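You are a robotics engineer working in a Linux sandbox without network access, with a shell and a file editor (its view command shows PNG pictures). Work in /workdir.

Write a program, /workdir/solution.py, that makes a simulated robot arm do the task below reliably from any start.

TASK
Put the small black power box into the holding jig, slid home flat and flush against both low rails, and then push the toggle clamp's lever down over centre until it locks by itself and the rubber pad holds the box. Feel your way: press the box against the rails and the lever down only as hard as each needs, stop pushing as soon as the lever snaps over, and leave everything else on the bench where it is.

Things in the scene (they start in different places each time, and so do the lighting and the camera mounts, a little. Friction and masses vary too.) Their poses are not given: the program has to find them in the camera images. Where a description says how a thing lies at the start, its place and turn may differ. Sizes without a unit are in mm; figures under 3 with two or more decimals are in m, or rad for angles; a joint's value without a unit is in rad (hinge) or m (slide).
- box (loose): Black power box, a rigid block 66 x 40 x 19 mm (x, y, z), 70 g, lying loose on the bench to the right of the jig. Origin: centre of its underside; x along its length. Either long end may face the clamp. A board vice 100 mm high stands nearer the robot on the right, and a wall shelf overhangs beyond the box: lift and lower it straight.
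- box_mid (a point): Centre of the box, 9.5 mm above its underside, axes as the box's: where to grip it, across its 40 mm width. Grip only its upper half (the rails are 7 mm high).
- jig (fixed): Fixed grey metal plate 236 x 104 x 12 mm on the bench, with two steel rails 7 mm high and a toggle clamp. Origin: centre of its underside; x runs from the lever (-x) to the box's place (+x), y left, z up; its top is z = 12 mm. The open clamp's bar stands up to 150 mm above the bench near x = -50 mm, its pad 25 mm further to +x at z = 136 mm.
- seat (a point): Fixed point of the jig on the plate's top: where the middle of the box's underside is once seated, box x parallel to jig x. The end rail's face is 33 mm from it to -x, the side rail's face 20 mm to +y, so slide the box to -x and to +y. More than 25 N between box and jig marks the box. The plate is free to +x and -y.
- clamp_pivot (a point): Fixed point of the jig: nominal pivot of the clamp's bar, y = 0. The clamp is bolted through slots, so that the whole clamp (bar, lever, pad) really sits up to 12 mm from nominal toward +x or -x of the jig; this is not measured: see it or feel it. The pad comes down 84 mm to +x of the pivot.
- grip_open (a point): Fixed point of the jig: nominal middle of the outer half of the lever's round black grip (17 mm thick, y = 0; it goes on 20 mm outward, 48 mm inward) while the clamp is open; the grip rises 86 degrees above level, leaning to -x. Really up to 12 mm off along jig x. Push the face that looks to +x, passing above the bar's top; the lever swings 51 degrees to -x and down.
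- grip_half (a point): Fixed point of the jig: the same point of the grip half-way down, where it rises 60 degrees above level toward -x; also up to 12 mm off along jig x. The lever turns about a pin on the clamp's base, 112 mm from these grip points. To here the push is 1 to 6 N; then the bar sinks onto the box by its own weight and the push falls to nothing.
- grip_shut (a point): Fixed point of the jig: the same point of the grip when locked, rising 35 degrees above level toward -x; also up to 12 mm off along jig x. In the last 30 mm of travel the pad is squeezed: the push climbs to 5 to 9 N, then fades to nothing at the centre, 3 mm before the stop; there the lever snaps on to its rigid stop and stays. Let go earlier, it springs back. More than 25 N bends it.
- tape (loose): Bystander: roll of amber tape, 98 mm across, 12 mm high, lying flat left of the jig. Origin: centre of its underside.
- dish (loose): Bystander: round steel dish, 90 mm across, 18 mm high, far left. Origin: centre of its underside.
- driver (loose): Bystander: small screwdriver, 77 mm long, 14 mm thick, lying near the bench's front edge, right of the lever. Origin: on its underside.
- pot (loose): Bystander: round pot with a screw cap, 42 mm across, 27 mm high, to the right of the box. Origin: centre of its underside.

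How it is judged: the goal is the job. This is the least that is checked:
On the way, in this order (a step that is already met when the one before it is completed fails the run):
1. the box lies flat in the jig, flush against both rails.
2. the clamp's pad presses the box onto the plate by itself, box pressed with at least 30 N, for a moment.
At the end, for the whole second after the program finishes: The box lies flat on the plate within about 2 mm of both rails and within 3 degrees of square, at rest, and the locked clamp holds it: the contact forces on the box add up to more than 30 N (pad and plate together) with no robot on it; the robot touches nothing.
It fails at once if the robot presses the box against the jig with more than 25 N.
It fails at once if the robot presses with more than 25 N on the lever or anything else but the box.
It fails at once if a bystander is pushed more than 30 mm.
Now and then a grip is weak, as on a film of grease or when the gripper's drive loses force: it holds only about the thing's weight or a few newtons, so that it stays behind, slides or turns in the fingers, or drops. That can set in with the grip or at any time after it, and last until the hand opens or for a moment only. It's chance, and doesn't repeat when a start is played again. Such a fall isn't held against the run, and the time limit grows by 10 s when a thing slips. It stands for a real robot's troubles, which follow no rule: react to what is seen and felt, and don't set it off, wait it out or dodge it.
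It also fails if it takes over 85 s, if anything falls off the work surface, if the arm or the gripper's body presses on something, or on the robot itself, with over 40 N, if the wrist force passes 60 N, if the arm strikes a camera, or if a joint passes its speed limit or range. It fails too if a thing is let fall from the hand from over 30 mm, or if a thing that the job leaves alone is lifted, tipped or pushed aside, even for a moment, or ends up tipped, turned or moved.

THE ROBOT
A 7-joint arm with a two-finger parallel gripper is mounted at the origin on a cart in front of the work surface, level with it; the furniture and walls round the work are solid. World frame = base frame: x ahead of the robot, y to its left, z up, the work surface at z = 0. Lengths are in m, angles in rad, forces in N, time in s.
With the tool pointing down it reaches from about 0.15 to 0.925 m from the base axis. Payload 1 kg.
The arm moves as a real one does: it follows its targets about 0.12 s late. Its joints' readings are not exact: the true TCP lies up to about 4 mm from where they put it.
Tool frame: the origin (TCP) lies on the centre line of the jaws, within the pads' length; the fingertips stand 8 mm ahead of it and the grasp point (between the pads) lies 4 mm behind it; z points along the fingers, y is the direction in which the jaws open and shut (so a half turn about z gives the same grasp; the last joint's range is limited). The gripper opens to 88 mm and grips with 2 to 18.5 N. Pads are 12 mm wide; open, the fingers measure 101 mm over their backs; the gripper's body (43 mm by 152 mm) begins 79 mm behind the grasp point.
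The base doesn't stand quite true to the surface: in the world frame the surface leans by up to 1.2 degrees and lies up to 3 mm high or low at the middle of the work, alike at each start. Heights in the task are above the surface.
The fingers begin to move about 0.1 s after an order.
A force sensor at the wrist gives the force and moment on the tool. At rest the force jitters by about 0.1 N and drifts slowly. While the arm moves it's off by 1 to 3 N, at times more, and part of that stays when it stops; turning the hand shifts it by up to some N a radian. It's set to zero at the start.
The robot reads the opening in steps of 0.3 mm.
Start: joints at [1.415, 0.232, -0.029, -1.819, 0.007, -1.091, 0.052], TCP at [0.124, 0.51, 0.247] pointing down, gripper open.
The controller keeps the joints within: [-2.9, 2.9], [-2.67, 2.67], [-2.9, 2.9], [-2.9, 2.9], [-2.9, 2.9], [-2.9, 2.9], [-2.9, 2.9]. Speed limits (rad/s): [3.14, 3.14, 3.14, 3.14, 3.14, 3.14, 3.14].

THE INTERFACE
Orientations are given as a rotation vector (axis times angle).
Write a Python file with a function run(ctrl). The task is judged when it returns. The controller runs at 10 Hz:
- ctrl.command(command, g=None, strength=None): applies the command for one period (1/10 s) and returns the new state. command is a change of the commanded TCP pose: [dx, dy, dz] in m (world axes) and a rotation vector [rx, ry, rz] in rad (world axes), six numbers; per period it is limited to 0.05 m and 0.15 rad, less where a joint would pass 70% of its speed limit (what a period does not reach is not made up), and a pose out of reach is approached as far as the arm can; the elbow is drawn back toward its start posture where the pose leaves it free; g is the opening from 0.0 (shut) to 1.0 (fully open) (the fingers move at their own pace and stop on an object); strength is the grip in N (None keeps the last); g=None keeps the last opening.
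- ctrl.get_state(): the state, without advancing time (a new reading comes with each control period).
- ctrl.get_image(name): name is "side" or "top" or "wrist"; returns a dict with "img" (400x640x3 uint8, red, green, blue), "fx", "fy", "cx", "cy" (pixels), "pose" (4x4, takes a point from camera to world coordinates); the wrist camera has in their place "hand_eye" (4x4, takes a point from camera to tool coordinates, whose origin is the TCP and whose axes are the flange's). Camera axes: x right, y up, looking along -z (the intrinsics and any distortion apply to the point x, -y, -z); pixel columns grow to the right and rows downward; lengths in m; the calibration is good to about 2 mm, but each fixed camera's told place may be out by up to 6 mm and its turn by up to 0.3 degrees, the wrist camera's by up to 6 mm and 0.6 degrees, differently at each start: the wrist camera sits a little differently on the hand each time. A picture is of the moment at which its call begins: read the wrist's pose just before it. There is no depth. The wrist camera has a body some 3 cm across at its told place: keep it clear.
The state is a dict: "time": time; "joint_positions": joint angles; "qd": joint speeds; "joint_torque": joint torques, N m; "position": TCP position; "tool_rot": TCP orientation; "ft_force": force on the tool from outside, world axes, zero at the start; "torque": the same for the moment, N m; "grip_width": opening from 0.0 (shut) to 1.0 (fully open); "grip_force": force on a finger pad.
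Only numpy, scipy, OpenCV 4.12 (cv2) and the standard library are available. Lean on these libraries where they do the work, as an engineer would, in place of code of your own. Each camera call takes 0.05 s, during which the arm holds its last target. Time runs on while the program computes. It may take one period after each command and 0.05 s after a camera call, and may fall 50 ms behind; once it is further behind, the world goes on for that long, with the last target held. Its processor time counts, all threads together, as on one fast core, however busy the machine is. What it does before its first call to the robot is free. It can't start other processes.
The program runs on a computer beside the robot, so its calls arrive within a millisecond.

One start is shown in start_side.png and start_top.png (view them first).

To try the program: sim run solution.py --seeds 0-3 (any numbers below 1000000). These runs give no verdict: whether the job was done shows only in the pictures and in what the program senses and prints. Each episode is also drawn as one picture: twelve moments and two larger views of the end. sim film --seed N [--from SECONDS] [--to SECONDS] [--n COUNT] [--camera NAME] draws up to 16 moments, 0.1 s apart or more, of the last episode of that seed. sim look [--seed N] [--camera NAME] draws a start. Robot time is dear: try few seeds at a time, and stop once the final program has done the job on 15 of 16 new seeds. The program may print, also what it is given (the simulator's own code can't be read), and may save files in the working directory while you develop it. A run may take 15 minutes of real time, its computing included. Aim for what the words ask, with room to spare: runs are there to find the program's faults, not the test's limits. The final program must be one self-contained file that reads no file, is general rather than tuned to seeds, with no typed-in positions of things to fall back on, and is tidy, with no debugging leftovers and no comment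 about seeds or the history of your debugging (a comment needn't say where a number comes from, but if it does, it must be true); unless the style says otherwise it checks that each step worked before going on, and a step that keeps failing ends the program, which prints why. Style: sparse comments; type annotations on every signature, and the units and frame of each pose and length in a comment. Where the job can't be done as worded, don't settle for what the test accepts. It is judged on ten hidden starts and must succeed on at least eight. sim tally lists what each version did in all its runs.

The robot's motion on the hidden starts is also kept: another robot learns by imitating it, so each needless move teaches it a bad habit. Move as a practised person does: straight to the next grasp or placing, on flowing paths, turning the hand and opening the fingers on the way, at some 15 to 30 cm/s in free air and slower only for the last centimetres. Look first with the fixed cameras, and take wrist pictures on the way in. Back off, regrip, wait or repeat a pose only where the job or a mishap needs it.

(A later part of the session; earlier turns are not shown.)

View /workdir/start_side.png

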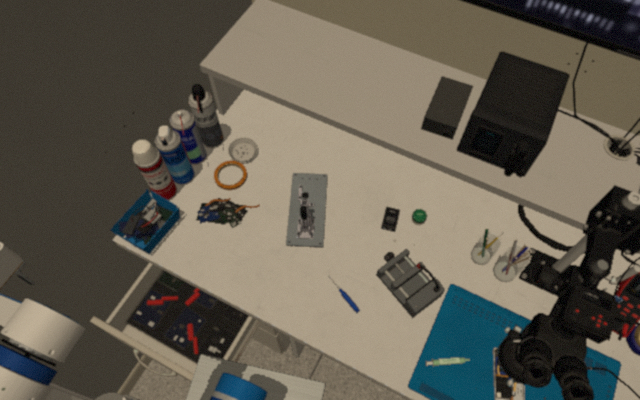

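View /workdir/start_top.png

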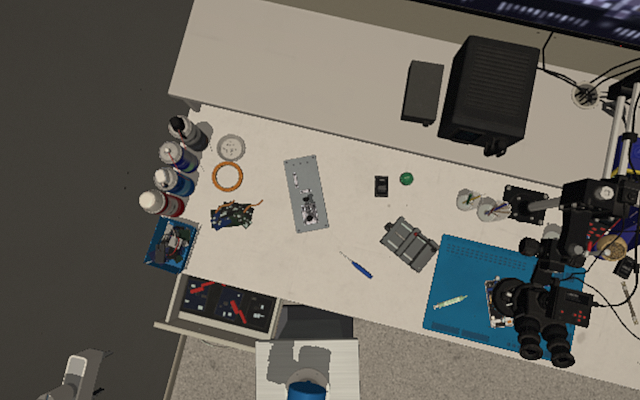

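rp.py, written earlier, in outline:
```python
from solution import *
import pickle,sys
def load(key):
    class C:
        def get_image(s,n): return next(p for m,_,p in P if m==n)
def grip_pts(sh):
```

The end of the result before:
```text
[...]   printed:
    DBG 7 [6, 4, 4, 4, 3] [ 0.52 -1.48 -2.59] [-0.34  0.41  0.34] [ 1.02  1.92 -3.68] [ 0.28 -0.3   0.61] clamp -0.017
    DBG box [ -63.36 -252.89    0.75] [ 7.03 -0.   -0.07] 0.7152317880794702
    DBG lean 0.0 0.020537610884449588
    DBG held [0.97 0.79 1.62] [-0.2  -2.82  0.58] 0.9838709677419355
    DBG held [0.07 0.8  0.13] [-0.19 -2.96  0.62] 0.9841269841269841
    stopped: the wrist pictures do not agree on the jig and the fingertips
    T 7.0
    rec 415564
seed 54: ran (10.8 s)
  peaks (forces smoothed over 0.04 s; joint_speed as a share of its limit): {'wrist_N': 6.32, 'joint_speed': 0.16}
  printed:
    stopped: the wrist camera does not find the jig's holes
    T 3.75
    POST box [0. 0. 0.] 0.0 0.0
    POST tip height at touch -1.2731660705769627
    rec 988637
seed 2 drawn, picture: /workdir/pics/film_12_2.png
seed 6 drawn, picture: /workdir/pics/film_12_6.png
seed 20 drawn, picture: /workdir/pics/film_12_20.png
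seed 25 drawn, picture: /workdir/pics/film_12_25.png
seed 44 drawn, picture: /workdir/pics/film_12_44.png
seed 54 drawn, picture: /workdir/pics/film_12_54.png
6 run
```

```bash
cd /workdir; cat > m.py <<'E'
from rp import *
rows=[]
for key in sys.argv[1:]:
    L,P=pickle.load(open(f'rec/{key}.pkl','rb'))
    class C:
        def get_image(s,n): return next(p for m,_,p in P if m==n)
    j=Job.__new__(Job);j.ctrl=C();sc,box=j.survey()
    W=[(s,p) for n,s,p in P if n=='wrist'][1:]
    o=[]
    for s,p in W[1:7:2]:
        v=make_view(p,frame(s['position'],s['tool_rot']),sc.mount,s['grip_width']*STROKE)
        i,px=find_marks(v,sc.jig,.022)
        im=cv2.convertScaleAbs(p['img'][:,:,::-1],alpha=1.2).copy()
        for q in project(v.matrix(sc.jig),MARKS): cv2.circle(im,tuple(q.round().astype(int)),1,(255,0,0),-1)
        for q in px: cv2.circle(im,tuple(q.round().astype(int)),7,(0,0,255),1)
        o.append(im)
    rows.append(np.hstack(o))
cv2.imwrite('a.png',np.vstack(rows))
E
python3 m.py 808156 619468 415564 988637
```

View /workdir/a.png

```text
Traceback (most recent call last):
  File "/workdir/m.py", line 18, in <module>
    cv2.imwrite('a.png',np.vstack(rows))
                        ~~~~~~~~~^^^^^^
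ValueError: all the input array dimensions except for the concatenation axis must match exactly, but along dimension 1, the array at index 0 has size 1280 and the array at index 1 has size 1920
```

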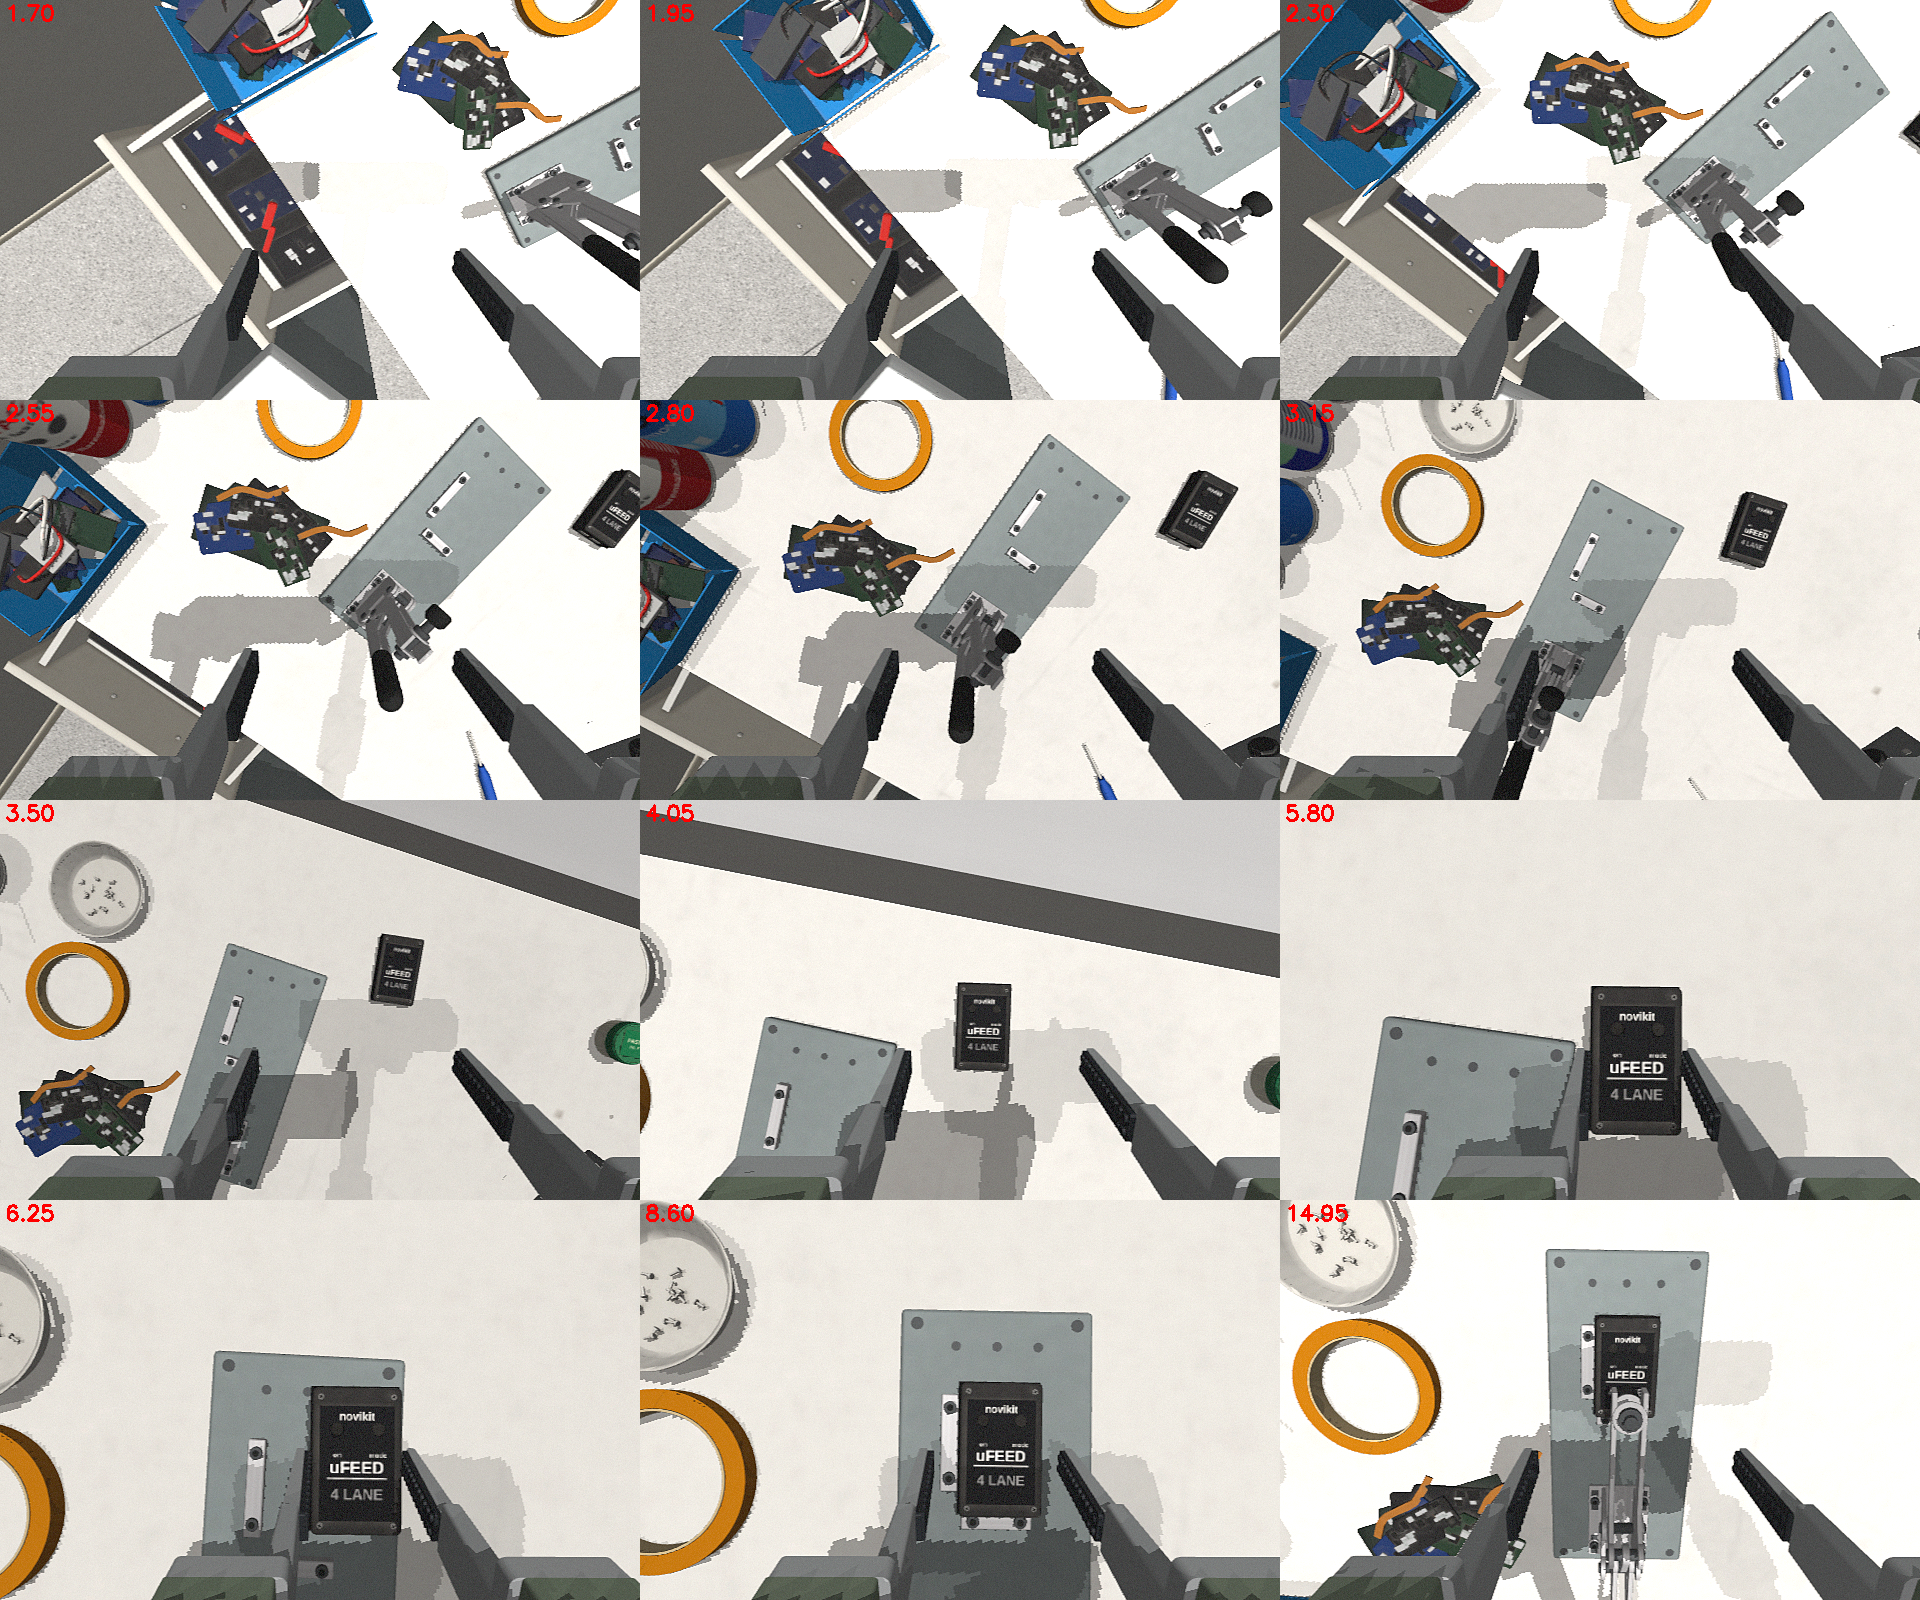

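```bash
cd /workdir; sed -i 's/W\[1:7:2\]/[W[0],W[2],W[4]]/' m.py; python3 m.py 808156 619468 415564 988637
```

View /workdir/a.png

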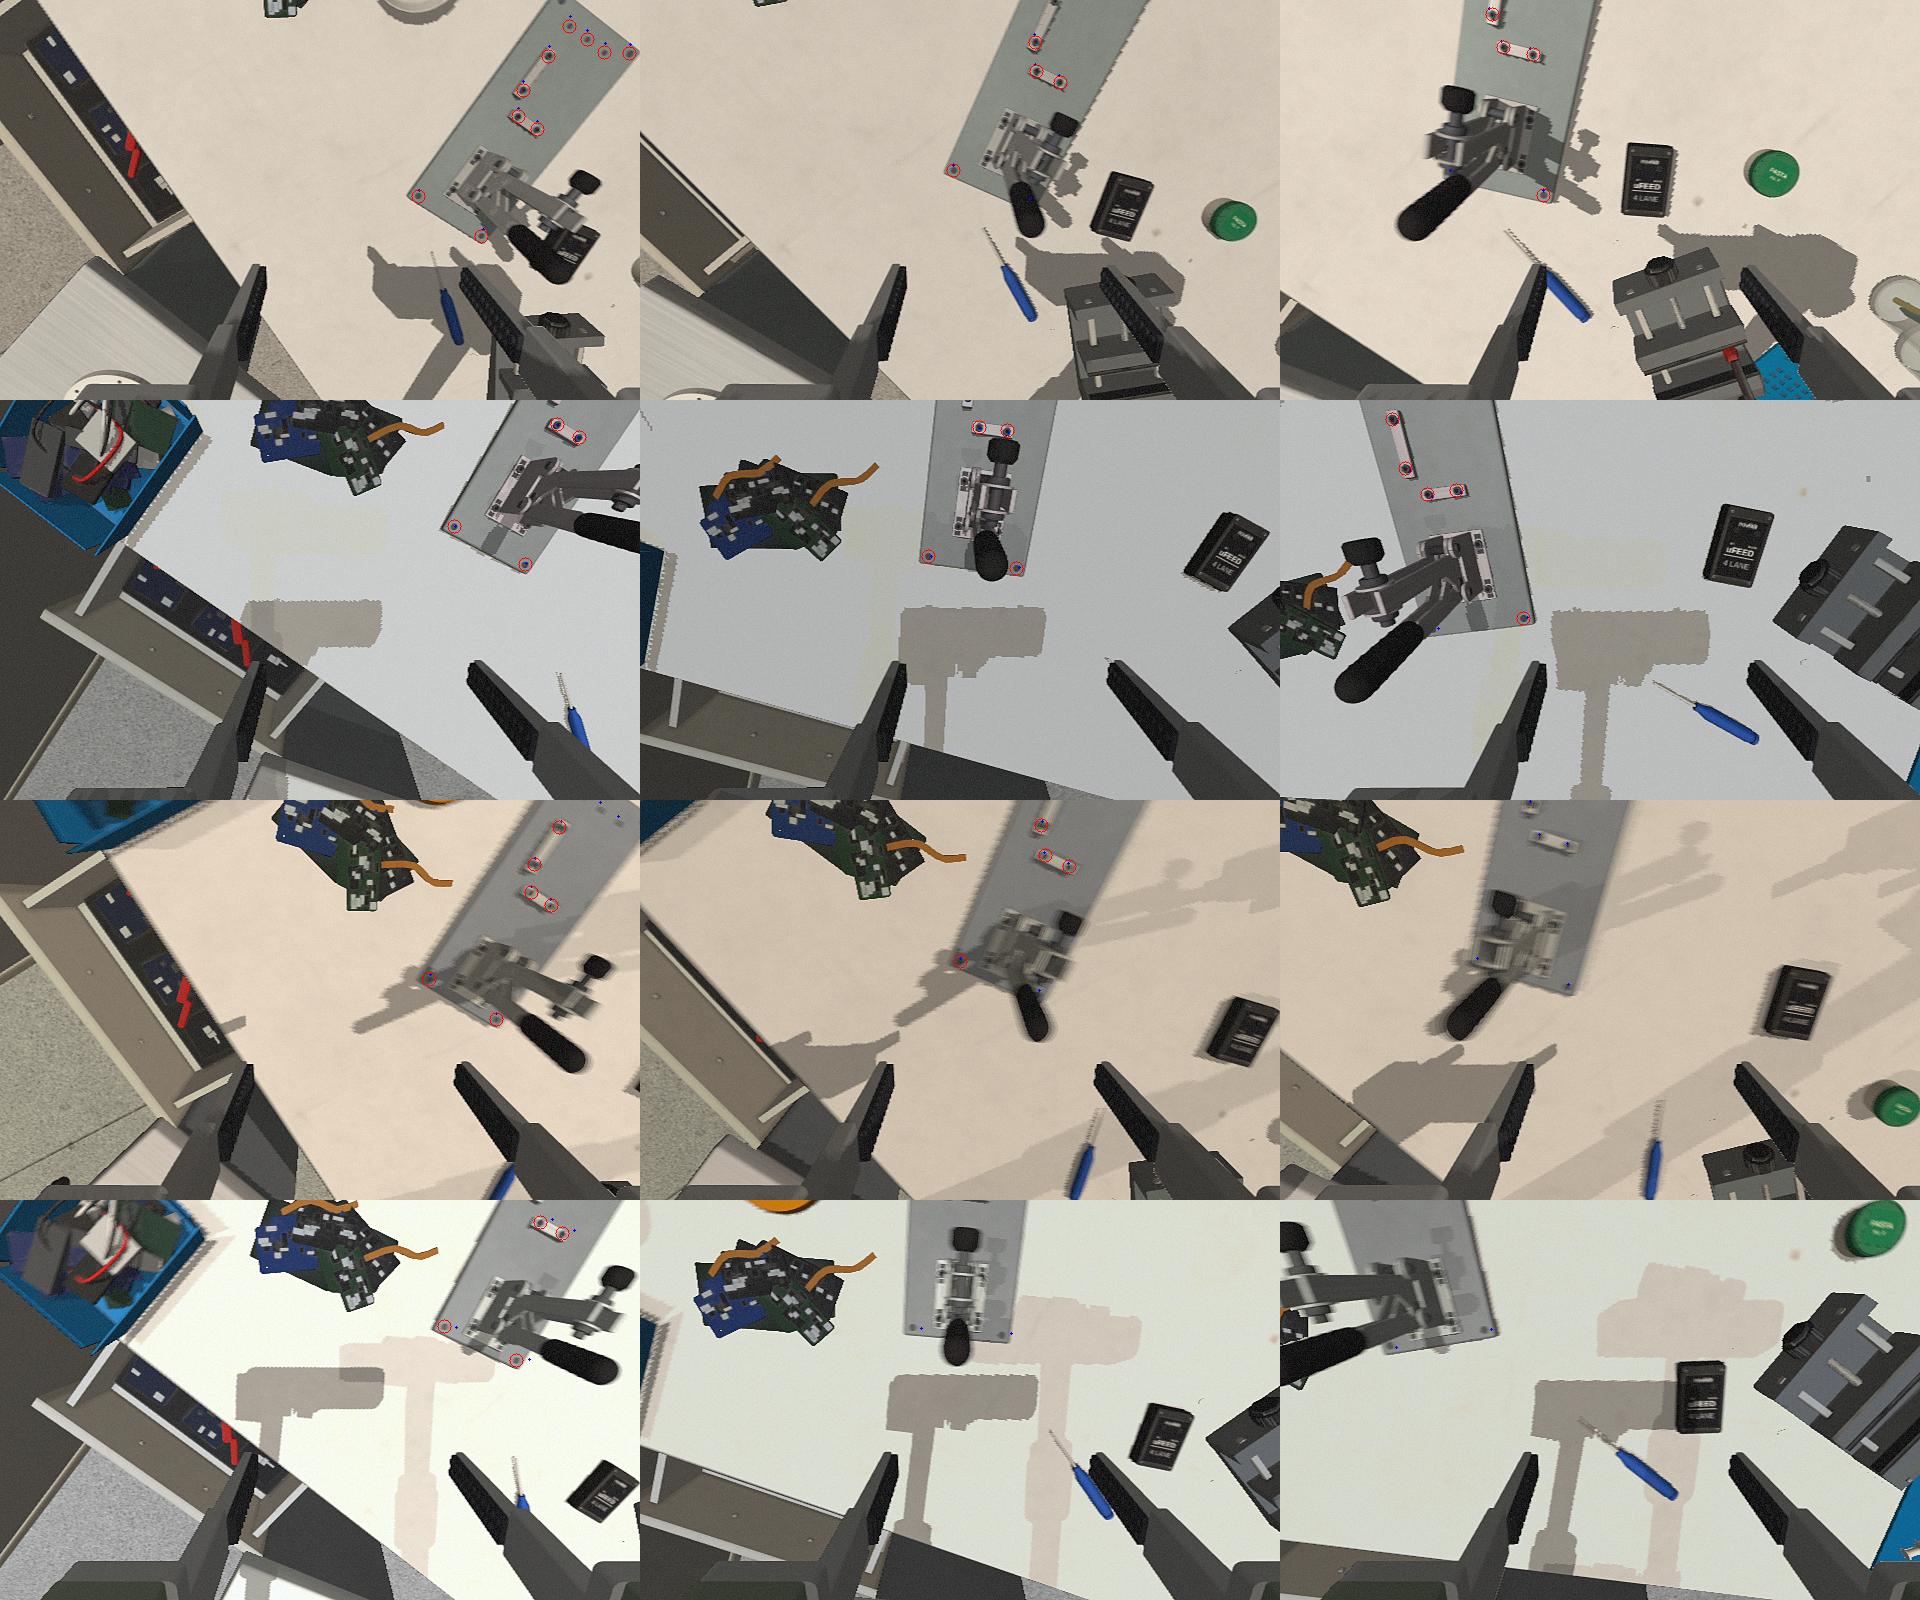

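```bash
cd /workdir; cat > m2.py <<'E'
from rp import *
import glob
for f in sorted(glob.glob('rec/*.pkl')):
    L,P=pickle.load(open(f,'rb'))
    class C:
        def get_image(s,n): return next(p for m,_,p in P if m==n)
    W=[(s,p) for n,s,p in P if n=='wrist'][1:]
    ts=np.array([s['time'] for _,_,s in L]);ps=np.array([np.r_[s['position']] for _,_,s in L])
    out=[]
    for tau in(-.02,-.01,0,.01,.02):
        j=Job.__new__(Job);j.ctrl=C();sc,box=j.survey();V=[]
        for s,p in W:
            if s['time']>9: break
            k=np.argmin(abs(ts-s['time']));k1=min(k+1,len(L)-1)
            vel=(ps[k]-ps[k-1])/(ts[k]-ts[k-1]);w=(Rotation.from_rotvec(s['tool_rot'])*Rotation.from_rotvec(L[k-1][2]['tool_rot']).inv()).as_rotvec()/(ts[k]-ts[k-1])
            T=frame(s['position']-tau*vel,(Rotation.from_rotvec(-tau*w)*Rotation.from_rotvec(s['tool_rot'])).as_rotvec())
            v=make_view(p,T,sc.mount,s['grip_width']*STROKE);sc.note_marks(v,.022)
            if s['grip_width']>.99: V.append(v)
        sc.pad_pixels=find_pad_corners(V)
        try: sc.adjust()
        except Failure as e: out.append('F');continue
        e=np.concatenate([np.hypot(*(project(v.lens@(inv(v.carrier@sc.mount)@sc.jig)[:3],MARKS[i])-px).T)[i<7] for v,i,px in sc.sightings])
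        out.append('%.2f'%np.sqrt(np.mean(np.minimum(e,2)**2)))
    print(f,out,sc.pad_pixels.ravel(),project(V[0].lens@inv(sc.told_mount)[:3],PAD_CORNER*[[1,1,1],[1,-1,1]]).ravel(),sc.told_mount[:3,3]*1e3,W[0][1]['fx'])
    if f[4:10] in('808156','415564'):
        st=np.exp(np.max([v.grey for v in V],axis=0))[220:320,200:520];im=cv2.cvtColor(cv2.resize(st,None,fx=5,fy=5).clip(0,255).astype('u1'),cv2.COLOR_GRAY2BGR)
        for q in sc.pad_pixels: cv2.circle(im,tuple(((q-[200,220]+.5)*5).astype(int)),3,(0,0,255),-1)
        globals().setdefault('O',[]).append(im)
cv2.imwrite('a.png',np.vstack(O))
E
python3 m2.py
```

View /workdir/a.png

```text
rec/195473.pkl ['F', 'F', '0.35', 'F', 'F'] [465.94 266.06 266.71 267.17] [458.2  256.72 259.29 256.74] [  76.33  -18.11 -139.35] 359.75713067442445
rec/335870.pkl ['F', '1.09', '0.43', '1.14', '1.46'] [454.8  251.15 257.65 250.6 ] [458.19 256.72 259.28 256.74] [  76.34  -18.11 -139.35] 359.75713067442445
rec/380981.pkl ['F', 'F', '0.28', 'F', 'F'] [452.59 263.47 254.34 264.62] [458.19 256.71 259.29 256.73] [  76.33  -18.11 -139.36] 359.75713067442445
rec/415564.pkl ['F', 'F', 'F', '0.33', '0.66'] [456.41 264.   252.84 263.88] [458.21 256.74 259.28 256.77] [  76.34  -18.11 -139.33] 359.75713067442445
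rec/619468.pkl ['F', 'F', '0.27', '1.03', 'F'] [469.41 263.   265.59 263.75] [458.2  256.72 259.29 256.75] [  76.33  -18.11 -139.34] 359.75713067442445
rec/808156.pkl ['F', 'F', 'F', 'F', 'F'] [433.69 267.31 265.59 266.38] [458.19 256.74 259.27 256.77] [  76.34  -18.11 -139.34] 359.75713067442445
rec/843105.pkl ['F', 'F', '0.54', 'F', 'F'] [464.04 259.92 262.56 260.81] [458.2  256.73 259.28 256.75] [  76.34  -18.11 -139.34] 359.75713067442445
rec/988637.pkl ['0.79', '0.47', '0.27', '0.28', '0.49'] [451.16 255.   257.18 254.75] [458.17 256.72 259.27 256.74] [  76.34  -18.1  -139.36] 359.75713067442445
```

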